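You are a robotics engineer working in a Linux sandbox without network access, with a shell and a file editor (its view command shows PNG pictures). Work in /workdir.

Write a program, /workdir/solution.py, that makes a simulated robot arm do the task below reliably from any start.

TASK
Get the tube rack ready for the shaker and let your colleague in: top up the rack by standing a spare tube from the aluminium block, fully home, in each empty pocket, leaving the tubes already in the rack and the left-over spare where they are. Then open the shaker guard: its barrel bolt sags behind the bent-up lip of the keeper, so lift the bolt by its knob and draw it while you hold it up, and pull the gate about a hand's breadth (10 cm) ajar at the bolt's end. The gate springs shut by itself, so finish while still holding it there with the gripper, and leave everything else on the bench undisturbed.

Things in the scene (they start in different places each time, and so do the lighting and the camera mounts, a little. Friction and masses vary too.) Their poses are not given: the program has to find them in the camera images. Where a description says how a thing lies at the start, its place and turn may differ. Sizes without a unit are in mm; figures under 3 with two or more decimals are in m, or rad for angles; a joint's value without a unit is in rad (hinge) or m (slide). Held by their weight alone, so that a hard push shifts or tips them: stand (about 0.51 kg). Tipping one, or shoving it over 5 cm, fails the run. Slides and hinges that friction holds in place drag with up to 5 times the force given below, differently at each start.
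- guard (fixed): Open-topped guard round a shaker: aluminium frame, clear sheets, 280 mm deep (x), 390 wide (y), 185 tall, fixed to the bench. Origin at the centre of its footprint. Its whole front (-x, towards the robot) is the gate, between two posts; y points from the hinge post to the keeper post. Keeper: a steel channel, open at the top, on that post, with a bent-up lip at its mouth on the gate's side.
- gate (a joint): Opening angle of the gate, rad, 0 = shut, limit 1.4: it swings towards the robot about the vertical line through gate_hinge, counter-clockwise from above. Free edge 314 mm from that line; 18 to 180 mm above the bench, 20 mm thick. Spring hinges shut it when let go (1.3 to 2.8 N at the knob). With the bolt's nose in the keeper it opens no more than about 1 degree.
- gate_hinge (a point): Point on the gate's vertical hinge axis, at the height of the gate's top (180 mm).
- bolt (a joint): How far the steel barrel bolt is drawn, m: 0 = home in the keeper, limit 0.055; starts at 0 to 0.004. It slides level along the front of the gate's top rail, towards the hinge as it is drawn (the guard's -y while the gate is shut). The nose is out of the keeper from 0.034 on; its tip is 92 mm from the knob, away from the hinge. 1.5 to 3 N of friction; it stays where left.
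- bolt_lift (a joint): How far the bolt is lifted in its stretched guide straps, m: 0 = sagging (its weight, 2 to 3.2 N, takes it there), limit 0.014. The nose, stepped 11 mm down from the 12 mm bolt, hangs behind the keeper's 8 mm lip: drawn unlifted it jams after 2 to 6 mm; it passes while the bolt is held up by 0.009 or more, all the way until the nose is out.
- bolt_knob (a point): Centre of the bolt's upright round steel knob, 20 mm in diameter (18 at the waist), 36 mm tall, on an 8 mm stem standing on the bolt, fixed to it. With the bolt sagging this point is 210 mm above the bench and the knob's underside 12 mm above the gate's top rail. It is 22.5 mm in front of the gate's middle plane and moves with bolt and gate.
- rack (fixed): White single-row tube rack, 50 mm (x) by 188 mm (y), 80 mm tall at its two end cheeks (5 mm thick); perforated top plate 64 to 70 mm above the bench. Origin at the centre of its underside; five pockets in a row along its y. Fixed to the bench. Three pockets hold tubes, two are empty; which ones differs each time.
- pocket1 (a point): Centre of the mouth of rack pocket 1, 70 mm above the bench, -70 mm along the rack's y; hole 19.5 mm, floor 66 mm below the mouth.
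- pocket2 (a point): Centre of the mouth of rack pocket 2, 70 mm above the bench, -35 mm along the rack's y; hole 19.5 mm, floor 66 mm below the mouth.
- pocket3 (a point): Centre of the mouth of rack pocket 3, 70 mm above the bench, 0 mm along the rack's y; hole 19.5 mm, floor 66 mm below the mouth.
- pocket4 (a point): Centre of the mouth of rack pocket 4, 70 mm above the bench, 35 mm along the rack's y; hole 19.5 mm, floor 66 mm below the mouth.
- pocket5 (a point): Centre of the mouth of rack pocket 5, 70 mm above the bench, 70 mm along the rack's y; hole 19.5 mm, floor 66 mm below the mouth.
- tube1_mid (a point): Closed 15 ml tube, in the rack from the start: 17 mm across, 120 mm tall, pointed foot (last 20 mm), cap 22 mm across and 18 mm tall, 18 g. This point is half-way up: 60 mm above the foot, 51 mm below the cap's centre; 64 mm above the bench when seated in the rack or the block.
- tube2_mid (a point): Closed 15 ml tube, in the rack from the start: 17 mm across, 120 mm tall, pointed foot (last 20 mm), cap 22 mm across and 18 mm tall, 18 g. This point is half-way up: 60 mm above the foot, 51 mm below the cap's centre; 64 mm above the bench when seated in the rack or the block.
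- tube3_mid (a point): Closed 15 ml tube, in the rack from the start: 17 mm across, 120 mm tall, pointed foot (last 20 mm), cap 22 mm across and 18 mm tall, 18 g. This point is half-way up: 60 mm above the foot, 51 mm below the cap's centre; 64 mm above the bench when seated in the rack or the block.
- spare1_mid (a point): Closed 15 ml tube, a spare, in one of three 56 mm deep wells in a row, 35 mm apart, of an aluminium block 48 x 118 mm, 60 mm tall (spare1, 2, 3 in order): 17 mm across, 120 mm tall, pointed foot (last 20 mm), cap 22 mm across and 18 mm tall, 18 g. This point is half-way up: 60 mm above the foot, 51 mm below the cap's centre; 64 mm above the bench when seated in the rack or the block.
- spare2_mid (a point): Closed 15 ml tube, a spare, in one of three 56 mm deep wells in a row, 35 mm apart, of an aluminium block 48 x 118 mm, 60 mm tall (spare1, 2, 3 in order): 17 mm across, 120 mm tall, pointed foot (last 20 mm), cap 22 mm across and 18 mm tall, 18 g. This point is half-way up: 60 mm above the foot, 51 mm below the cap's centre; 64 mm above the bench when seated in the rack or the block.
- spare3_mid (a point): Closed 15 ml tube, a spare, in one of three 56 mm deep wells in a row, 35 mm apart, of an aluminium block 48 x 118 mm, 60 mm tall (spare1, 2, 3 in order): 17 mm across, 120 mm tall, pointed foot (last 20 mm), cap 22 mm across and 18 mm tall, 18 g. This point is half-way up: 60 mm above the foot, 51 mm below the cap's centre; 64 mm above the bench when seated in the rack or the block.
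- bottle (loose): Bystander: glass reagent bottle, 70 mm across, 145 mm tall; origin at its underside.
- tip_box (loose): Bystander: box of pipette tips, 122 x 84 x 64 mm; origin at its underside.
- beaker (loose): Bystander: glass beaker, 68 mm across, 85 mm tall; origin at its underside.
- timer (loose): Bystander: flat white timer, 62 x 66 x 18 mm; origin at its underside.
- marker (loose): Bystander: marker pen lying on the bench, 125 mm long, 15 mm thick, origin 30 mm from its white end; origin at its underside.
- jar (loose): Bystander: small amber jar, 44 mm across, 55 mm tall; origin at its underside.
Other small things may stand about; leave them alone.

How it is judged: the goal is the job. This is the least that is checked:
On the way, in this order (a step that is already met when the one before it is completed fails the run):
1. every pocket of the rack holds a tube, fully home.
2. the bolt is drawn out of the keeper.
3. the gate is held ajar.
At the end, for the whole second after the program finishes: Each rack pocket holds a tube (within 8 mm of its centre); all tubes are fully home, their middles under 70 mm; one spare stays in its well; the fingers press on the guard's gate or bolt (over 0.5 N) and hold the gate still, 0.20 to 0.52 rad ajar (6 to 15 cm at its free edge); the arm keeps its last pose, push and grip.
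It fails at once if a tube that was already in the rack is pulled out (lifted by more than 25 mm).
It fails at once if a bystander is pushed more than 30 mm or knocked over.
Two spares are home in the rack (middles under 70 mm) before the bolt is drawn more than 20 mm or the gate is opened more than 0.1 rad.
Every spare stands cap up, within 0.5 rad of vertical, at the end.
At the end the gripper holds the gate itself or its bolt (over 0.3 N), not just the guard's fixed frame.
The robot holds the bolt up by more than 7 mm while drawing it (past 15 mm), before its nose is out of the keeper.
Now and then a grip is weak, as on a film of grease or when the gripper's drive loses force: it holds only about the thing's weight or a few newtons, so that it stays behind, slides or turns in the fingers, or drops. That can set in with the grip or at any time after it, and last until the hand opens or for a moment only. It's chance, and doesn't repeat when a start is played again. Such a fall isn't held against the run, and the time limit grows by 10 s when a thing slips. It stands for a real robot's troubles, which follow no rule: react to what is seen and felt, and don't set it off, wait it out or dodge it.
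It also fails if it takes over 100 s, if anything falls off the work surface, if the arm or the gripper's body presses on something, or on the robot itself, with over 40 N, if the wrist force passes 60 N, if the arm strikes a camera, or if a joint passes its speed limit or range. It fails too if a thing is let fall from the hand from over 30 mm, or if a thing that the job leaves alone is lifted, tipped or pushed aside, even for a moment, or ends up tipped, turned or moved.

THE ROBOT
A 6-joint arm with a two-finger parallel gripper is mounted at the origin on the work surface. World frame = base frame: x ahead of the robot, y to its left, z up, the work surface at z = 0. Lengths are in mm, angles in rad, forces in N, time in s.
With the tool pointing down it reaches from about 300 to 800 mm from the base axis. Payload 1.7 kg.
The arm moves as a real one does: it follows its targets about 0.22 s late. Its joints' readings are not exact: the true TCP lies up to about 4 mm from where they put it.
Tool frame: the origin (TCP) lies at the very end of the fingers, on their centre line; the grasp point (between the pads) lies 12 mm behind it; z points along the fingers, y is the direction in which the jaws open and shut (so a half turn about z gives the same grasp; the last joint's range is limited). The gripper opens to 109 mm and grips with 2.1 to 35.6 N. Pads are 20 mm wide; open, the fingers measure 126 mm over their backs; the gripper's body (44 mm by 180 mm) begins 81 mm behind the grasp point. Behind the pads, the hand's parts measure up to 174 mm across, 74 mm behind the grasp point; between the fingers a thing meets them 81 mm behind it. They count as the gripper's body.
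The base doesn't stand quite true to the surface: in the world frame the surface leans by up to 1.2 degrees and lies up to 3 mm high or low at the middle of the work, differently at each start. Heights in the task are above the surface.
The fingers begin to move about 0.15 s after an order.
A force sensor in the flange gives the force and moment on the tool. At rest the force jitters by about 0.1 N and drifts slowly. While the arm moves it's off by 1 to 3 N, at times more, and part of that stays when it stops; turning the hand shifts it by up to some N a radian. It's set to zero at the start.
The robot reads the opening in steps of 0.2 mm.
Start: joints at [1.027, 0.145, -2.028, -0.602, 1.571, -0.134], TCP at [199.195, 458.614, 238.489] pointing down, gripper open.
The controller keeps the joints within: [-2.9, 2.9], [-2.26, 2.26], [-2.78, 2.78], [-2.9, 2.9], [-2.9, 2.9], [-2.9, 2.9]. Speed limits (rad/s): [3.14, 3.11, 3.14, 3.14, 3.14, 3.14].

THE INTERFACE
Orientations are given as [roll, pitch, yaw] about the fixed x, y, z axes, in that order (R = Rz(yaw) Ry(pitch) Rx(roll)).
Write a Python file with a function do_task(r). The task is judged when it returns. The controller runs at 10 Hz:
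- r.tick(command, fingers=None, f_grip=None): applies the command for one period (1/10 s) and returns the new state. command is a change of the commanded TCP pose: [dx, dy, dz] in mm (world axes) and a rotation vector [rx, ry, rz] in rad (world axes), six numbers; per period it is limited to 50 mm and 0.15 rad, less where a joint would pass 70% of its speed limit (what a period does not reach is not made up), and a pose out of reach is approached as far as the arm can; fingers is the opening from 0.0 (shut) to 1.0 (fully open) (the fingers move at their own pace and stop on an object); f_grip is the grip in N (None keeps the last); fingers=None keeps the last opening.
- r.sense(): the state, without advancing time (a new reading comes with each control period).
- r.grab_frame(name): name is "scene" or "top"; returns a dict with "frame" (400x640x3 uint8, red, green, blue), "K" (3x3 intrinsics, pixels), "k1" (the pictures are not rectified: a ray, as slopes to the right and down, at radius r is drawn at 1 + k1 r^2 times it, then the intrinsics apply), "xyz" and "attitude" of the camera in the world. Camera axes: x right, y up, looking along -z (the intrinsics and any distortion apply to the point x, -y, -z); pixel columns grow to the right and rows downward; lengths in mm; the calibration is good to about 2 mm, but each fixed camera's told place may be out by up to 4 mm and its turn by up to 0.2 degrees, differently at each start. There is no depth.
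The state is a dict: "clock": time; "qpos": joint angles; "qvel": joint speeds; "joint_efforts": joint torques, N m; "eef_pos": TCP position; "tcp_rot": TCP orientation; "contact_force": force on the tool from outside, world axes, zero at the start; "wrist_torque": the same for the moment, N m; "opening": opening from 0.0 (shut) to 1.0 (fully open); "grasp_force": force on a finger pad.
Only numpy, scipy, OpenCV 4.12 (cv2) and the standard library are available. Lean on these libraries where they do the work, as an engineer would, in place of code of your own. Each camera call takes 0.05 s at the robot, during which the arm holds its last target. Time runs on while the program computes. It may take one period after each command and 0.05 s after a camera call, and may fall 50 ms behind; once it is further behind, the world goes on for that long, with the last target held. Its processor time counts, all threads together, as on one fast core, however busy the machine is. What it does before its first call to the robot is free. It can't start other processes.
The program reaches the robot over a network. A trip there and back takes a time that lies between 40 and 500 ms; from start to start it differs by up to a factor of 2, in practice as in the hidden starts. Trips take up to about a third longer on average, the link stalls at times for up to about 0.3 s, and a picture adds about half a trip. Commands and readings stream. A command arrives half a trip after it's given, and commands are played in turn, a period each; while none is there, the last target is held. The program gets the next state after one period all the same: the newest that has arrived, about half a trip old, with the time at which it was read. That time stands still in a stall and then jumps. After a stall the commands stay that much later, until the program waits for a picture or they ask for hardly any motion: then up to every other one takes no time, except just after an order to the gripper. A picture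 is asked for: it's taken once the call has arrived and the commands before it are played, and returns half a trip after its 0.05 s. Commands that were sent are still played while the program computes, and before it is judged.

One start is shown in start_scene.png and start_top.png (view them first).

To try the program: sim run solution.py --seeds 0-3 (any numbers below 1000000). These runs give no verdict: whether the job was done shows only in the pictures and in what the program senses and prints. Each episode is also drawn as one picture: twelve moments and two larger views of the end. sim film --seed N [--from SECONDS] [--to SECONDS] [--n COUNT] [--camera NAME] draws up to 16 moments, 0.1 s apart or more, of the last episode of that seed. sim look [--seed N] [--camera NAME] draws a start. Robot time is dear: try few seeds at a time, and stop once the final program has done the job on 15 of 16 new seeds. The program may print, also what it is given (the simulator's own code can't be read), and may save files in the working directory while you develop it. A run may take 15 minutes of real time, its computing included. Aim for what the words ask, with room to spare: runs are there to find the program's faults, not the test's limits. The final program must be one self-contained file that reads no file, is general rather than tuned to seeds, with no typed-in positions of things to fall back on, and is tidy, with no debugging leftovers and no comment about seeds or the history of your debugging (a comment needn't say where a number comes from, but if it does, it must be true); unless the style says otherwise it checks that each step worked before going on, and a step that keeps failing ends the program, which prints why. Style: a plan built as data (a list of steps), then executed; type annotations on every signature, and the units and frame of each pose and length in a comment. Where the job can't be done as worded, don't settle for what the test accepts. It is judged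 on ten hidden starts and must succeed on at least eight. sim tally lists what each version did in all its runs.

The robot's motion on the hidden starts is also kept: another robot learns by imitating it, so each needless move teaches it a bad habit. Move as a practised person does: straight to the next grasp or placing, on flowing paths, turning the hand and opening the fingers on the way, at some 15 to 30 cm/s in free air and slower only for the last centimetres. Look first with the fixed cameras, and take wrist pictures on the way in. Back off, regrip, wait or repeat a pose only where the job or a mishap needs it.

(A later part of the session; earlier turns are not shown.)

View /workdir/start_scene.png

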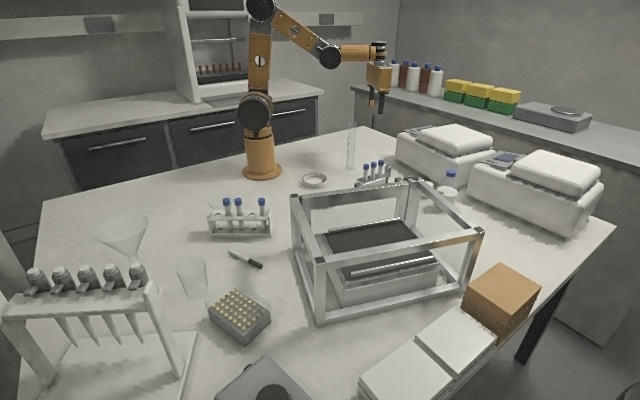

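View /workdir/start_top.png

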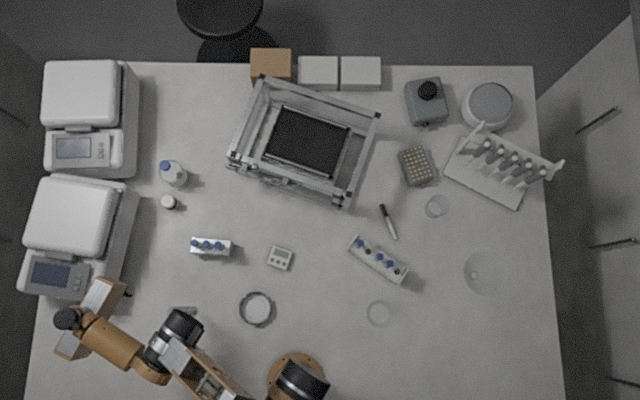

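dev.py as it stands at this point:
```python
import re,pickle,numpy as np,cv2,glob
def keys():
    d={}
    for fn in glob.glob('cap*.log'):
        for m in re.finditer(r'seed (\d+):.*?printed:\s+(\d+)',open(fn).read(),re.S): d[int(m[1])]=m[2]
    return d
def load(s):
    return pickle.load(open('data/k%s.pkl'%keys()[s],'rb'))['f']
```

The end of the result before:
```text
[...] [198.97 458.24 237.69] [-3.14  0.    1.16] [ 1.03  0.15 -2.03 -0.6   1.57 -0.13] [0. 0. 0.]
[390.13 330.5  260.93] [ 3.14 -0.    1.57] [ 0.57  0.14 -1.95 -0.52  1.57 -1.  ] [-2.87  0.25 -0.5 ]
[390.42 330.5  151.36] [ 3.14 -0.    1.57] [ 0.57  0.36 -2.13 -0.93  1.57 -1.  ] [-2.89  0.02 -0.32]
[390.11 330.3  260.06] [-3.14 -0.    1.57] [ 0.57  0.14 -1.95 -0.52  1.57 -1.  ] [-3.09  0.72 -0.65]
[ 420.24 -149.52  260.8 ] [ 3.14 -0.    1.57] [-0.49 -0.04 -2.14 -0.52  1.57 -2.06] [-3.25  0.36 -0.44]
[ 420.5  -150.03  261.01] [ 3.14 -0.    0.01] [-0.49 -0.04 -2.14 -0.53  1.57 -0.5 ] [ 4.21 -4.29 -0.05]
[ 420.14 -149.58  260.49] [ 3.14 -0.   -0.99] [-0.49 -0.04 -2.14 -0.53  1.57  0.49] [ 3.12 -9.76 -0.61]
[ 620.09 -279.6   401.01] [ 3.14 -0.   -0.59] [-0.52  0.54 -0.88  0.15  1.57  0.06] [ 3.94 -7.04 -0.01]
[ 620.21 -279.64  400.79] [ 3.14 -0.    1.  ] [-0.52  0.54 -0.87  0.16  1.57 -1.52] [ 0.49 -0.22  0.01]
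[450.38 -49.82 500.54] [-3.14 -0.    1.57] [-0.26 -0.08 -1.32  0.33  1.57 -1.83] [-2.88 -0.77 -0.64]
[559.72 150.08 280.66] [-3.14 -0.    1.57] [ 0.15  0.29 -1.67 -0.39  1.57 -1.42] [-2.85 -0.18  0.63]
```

```bash
cd /workdir; cat >> dev.py <<'E'
from scipy.spatial.transform import Rotation as Ro
np.set_printoptions(precision=2,suppress=True,linewidth=200)
class Cam:
    def __init__(s,f):
        s.K=f['K'];s.k1=f['k1'];s.c=np.array(f['xyz']);s.R=Ro.from_euler('xyz',f['attitude']).as_matrix()@np.diag([1,-1,-1]);s.im=f['frame']
    def proj(s,P):
        q=(np.asarray(P,float)-s.c)@s.R; x=q[...,:2]/q[...,2:]; x=x*(1+s.k1*(x**2).sum(-1,keepdims=True))
        return x*s.K[0,0]+s.K[:2,2]
    def ray(s,uv):
        d=(np.asarray(uv,float)-s.K[:2,2])/s.K[0,0];x=d
        for _ in range(6): x=d/(1+s.k1*(x**2).sum(-1,keepdims=True))
        return np.concatenate([x,np.ones_like(x[...,:1])],-1)@s.R.T
    def at(s,uv,z):
        d=s.ray(uv); return s.c+d*((z-s.c[2])/d[...,2:])
def zoom(cam,P,h,k,pts=(),gain=1.4):
    u=cam.proj(P); M=np.array([[k,0,k*(h-u[0])],[0,k,k*(h-u[1])]])
    im=cv2.warpAffine(np.clip(cam.im[...,::-1]*gain,0,255).astype(np.uint8),M,(int(2*h*k),int(2*h*k)),flags=cv2.INTER_CUBIC)
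    for p in pts:
        q=(cam.proj(p)-u+h)*k; cv2.circle(im,(int(q[0]),int(q[1])),2,(0,0,255),-1)
    return im
def grid(ims,n):
    ims=list(ims)
    while len(ims)%n: ims.append(ims[0]*0)
    return np.vstack([np.hstack(ims[i:i+n]) for i in range(0,len(ims),n)])
E
python3 - <<'E'
from dev import *
log,pics=pickle.load(open('data/ex1.pkl','rb'))
for j,n in ((1,'a'),(2,'b')):
    ims=[]
    for p in pics:
        s=p[0];c=Cam(p[j]);P=s['eef_pos']
        h=60 if j==1 else 60
        ims.append(zoom(c,P+[0,0,100],h,4,[P+[0,0,z] for z in (0,100,200,300)]))
    cv2.imwrite('pics/%s.png'%n,grid(ims,4))
E
```

View /workdir/pics/a.png

View /workdir/pics/b.png

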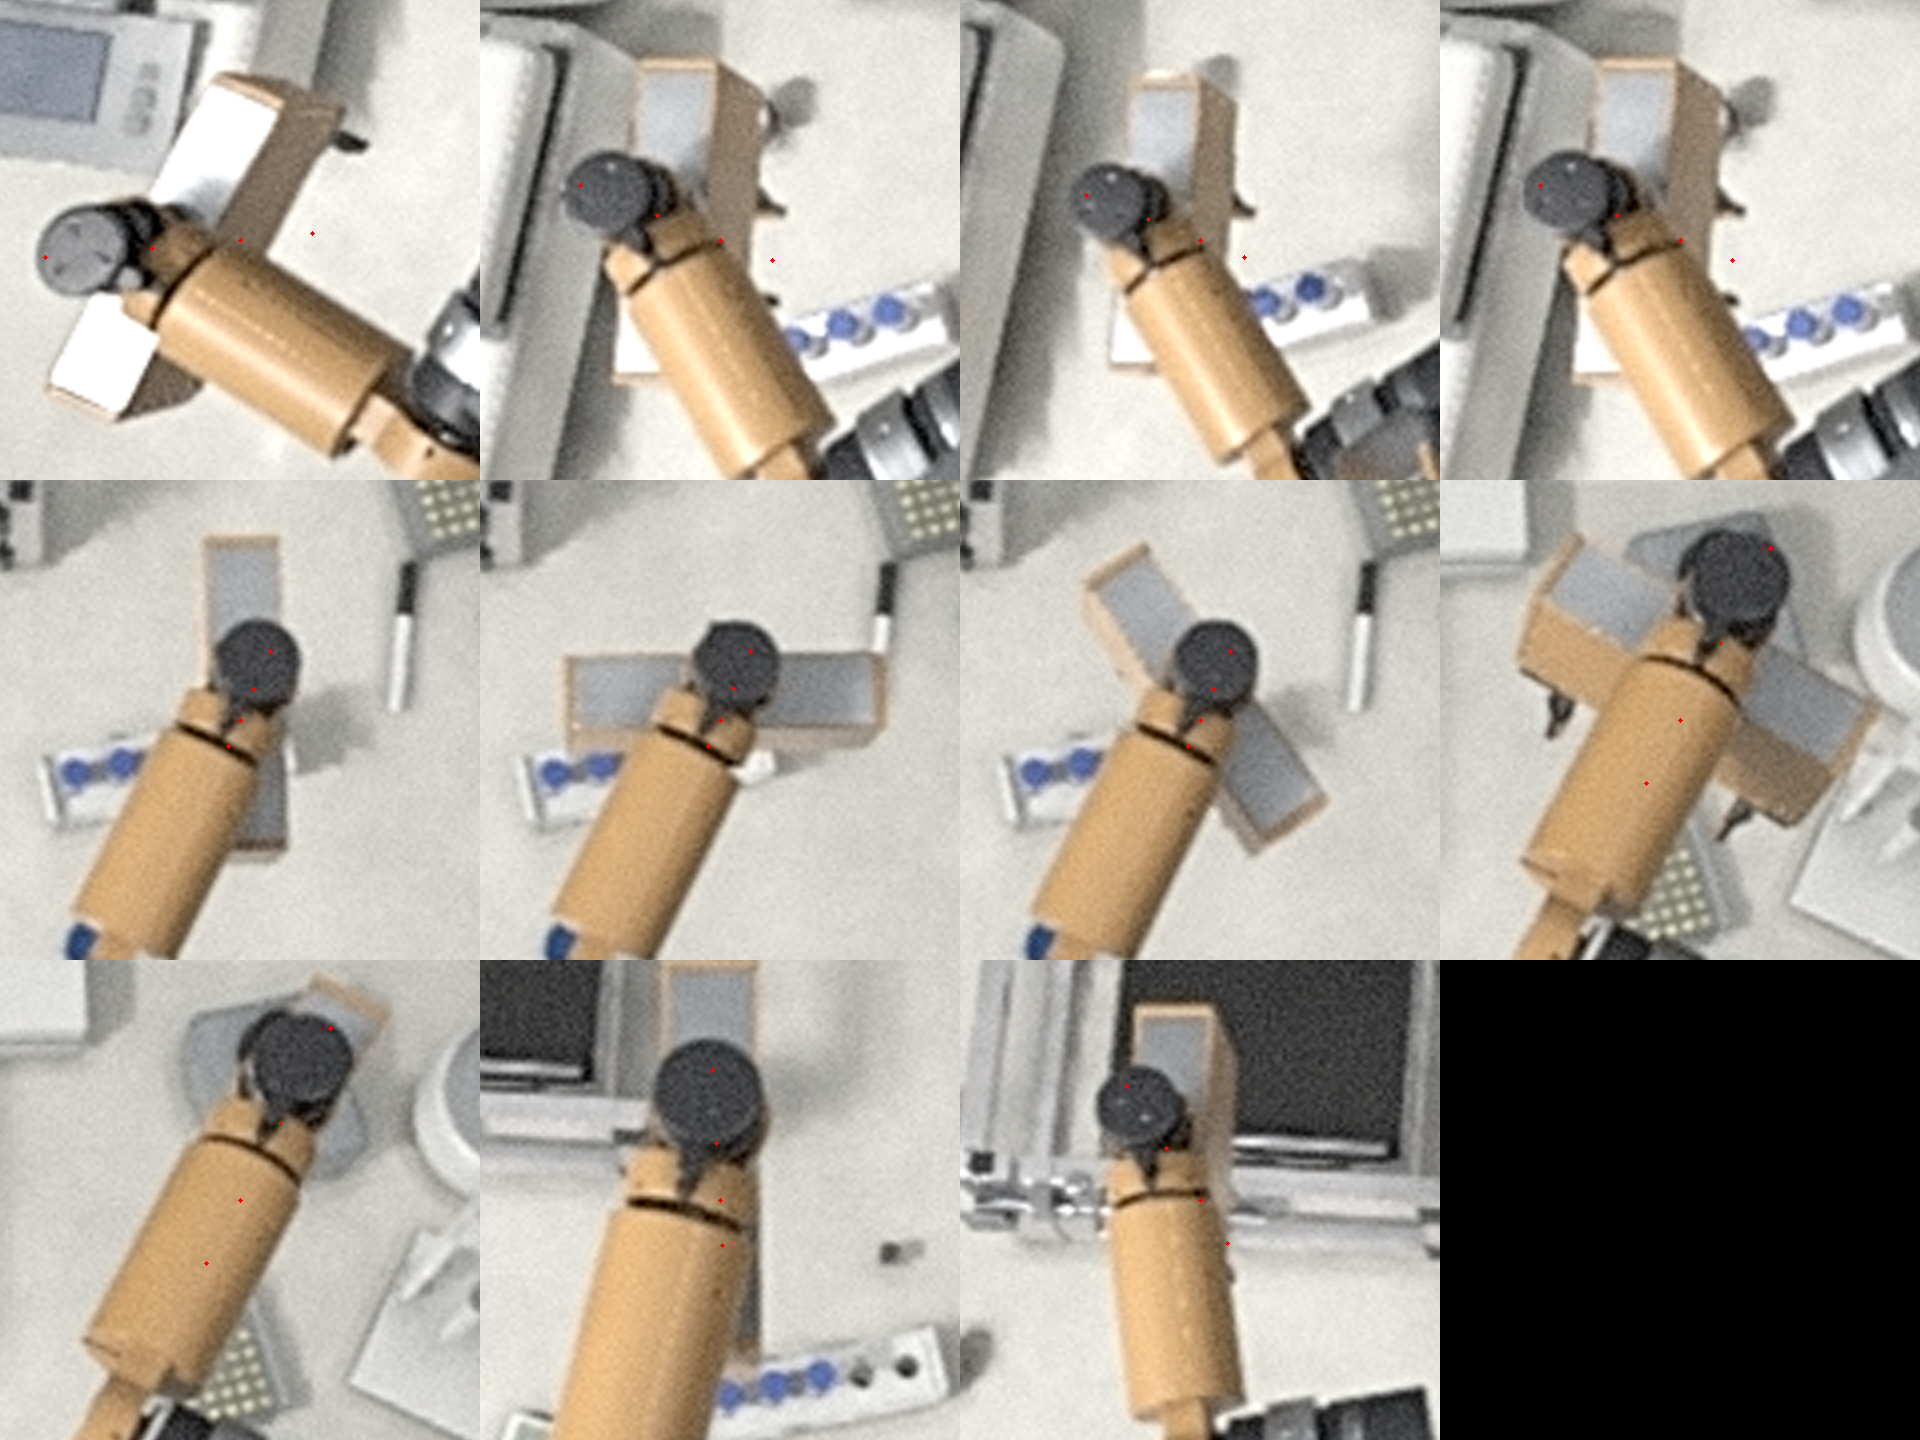

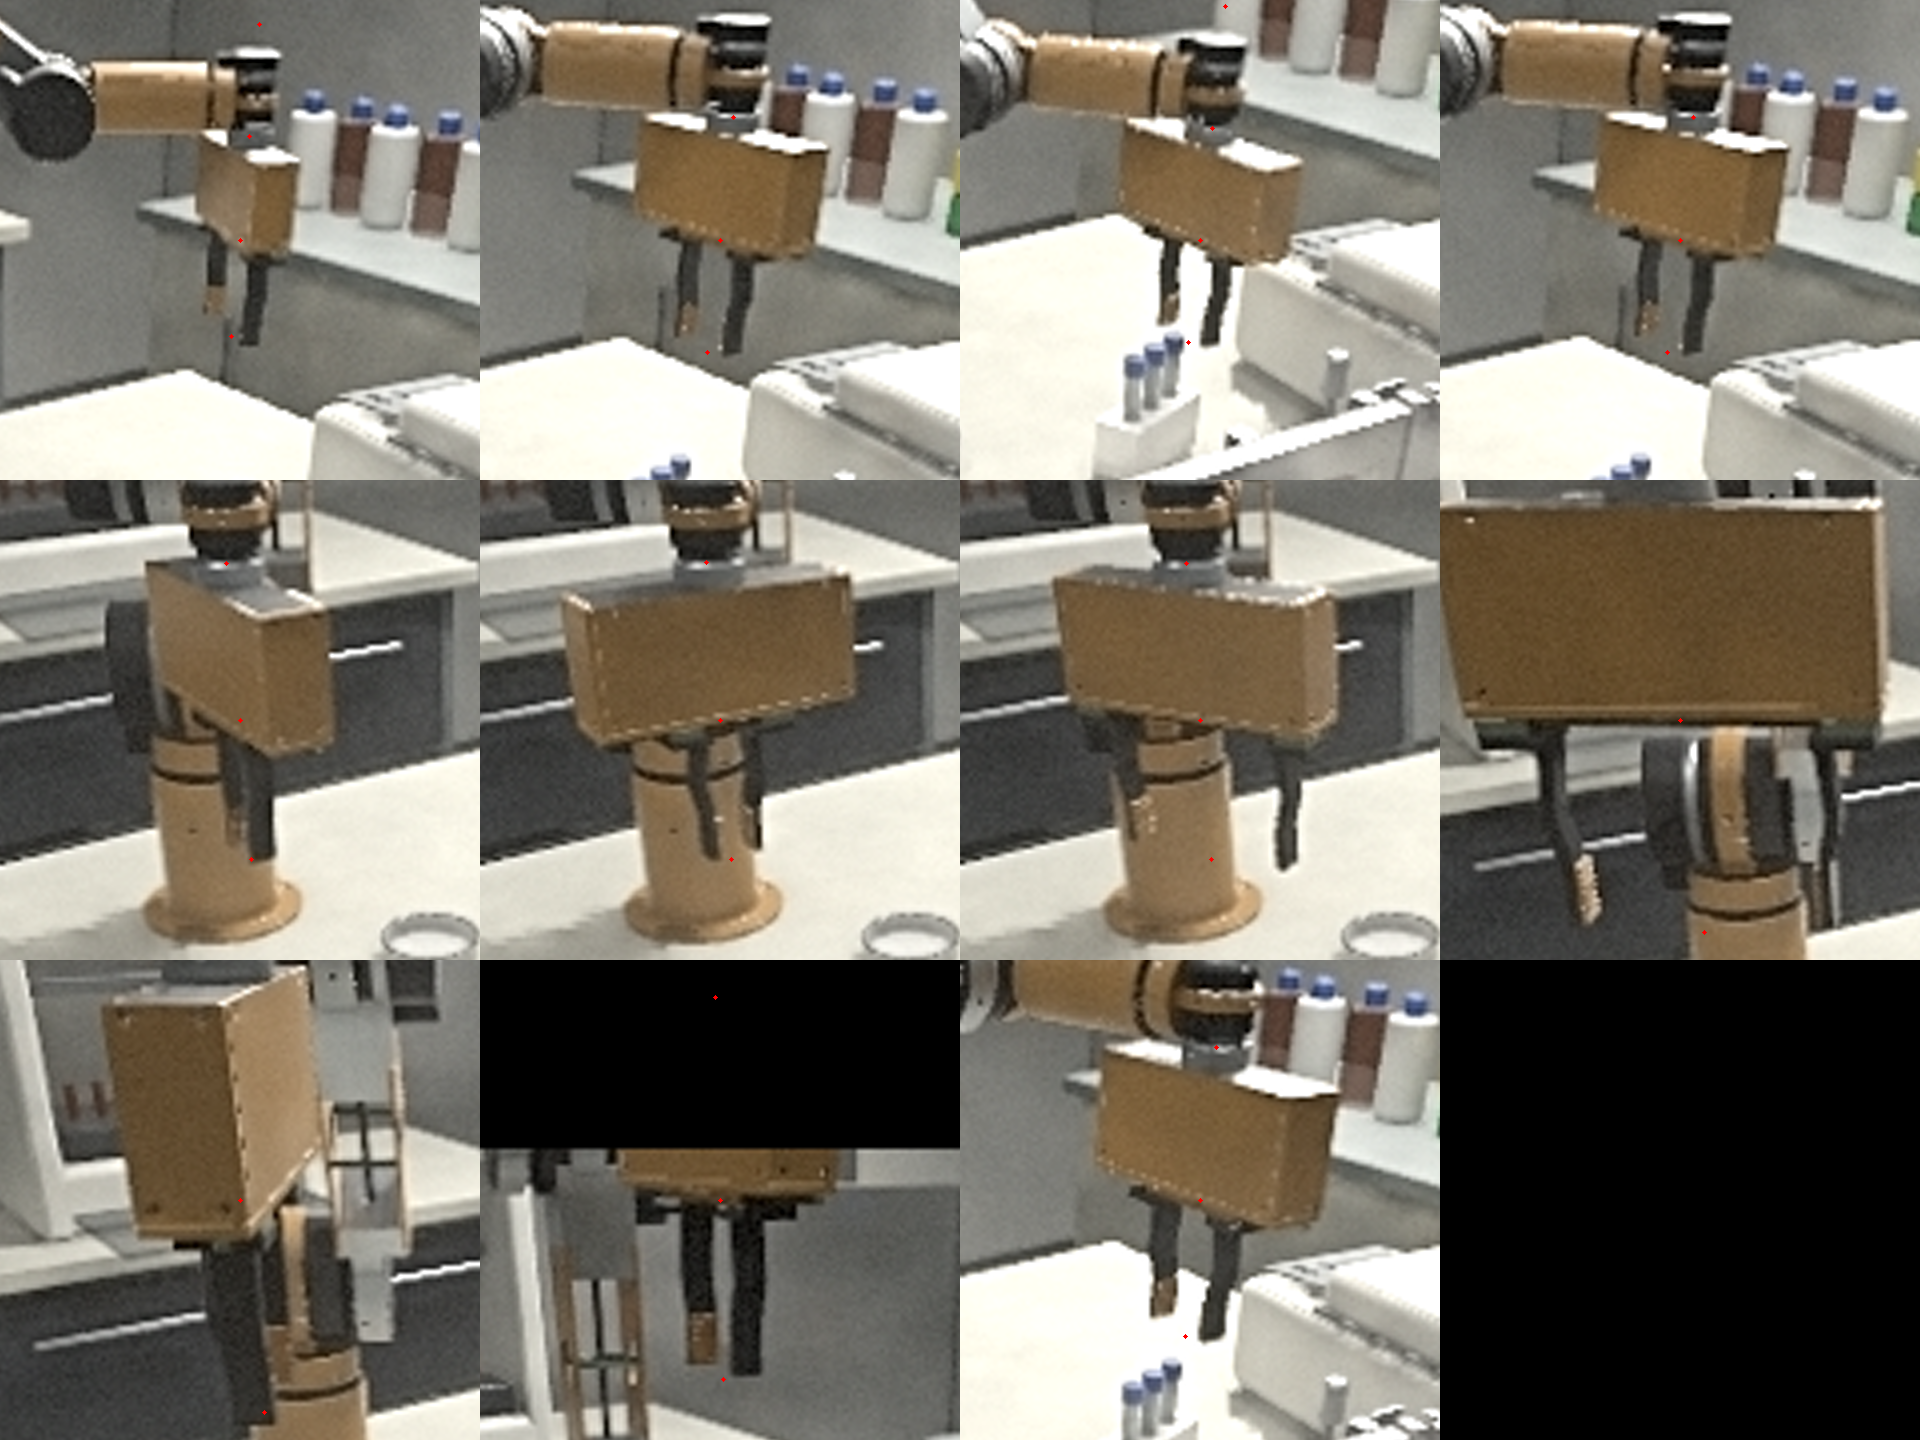

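```bash
cd /workdir; cat >> dev.py <<'E'
from scipy import ndimage as ni
def cams(s,avg=False):
    f=load(s); return Cam(f[0][1]),Cam(f[1][1])
def ortho(cam,img,c,yaw,z,hx,hy,res):
    xs=np.arange(hx,-hx-1e-6,-res);ys=np.arange(hy,-hy-1e-6,-res)
    X,Y=np.meshgrid(xs,ys,indexing='ij');cs,sn=np.cos(yaw),np.sin(yaw)
    P=np.stack([c[0]+cs*X-sn*Y,c[1]+sn*X+cs*Y,X*0+z],-1)
    uv=cam.proj(P).astype(np.float32)
    return cv2.remap(img,uv[...,0],uv[...,1],cv2.INTER_CUBIC)
def blue(im):
    im=im.astype(np.float32); return (im[...,2]-0.5*(im[...,0]+im[...,1]))
def blobs(cam):
    b=cv2.GaussianBlur(blue(cam.im),(0,0),0.7); lab,n=ni.label(b>25); out=[]
    for i,sl in enumerate(ni.find_objects(lab)):
        m=lab==i+1; out.append((np.array(ni.center_of_mass(b*m))[::-1],m.sum(),b[m].max()))
    return out
E
python3 - <<'E'
from dev import *
ims=[];bl=[]
for s in range(12):
    t,sc=cams(s); pts=[]
    for uv,a,mx in blobs(t):
        P=t.at(uv,115)
        if 15<a<90 and mx>45: pts.append(P); print(s,P[:2],a,round(mx))
    pts=np.array(pts); rk=pts[pts[:,1]<100]
    d=np.linalg.svd(rk[:,:2]-rk[:,:2].mean(0))[2][0]; d*=np.sign(d[1]); yaw=np.arctan2(-d[0],d[1])
    c=rk.mean(0)
    for cam in (t,sc): ims.append(ortho(cam,np.clip(cam.im[...,::-1]*1.3,0,255).astype(np.uint8),c,yaw,70,60,160,0.7))
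cv2.imwrite('pics/a.png',grid(ims,4))
E
```

View /workdir/pics/a.png

```text
0 [ 438.96 -115.67] 40 49
0 [432.24 -82.13] 37 49
0 [425.6  -47.24] 37 48
1 [453.04 -17.97] 32 47
1 [450.22 -87.9 ] 30 47
1 [ 447.91 -158.56] 32 46
1 [330.15 371.62] 37 46
1 [317.47 303.45] 39 46
2 [662.8  441.54] 71 46
<stdin>:9: RuntimeWarning: Mean of empty slice.
numpy/_core/_methods.py:136: RuntimeWarning: invalid value encountered in divide
  ret = um.true_divide(
<stdin>:10: RuntimeWarning: Mean of empty slice.
Traceback (most recent call last):
  File "<stdin>", line 8, in <module>
IndexError: too many indices for array: array is 1-dimensional, but 2 were indexed
```

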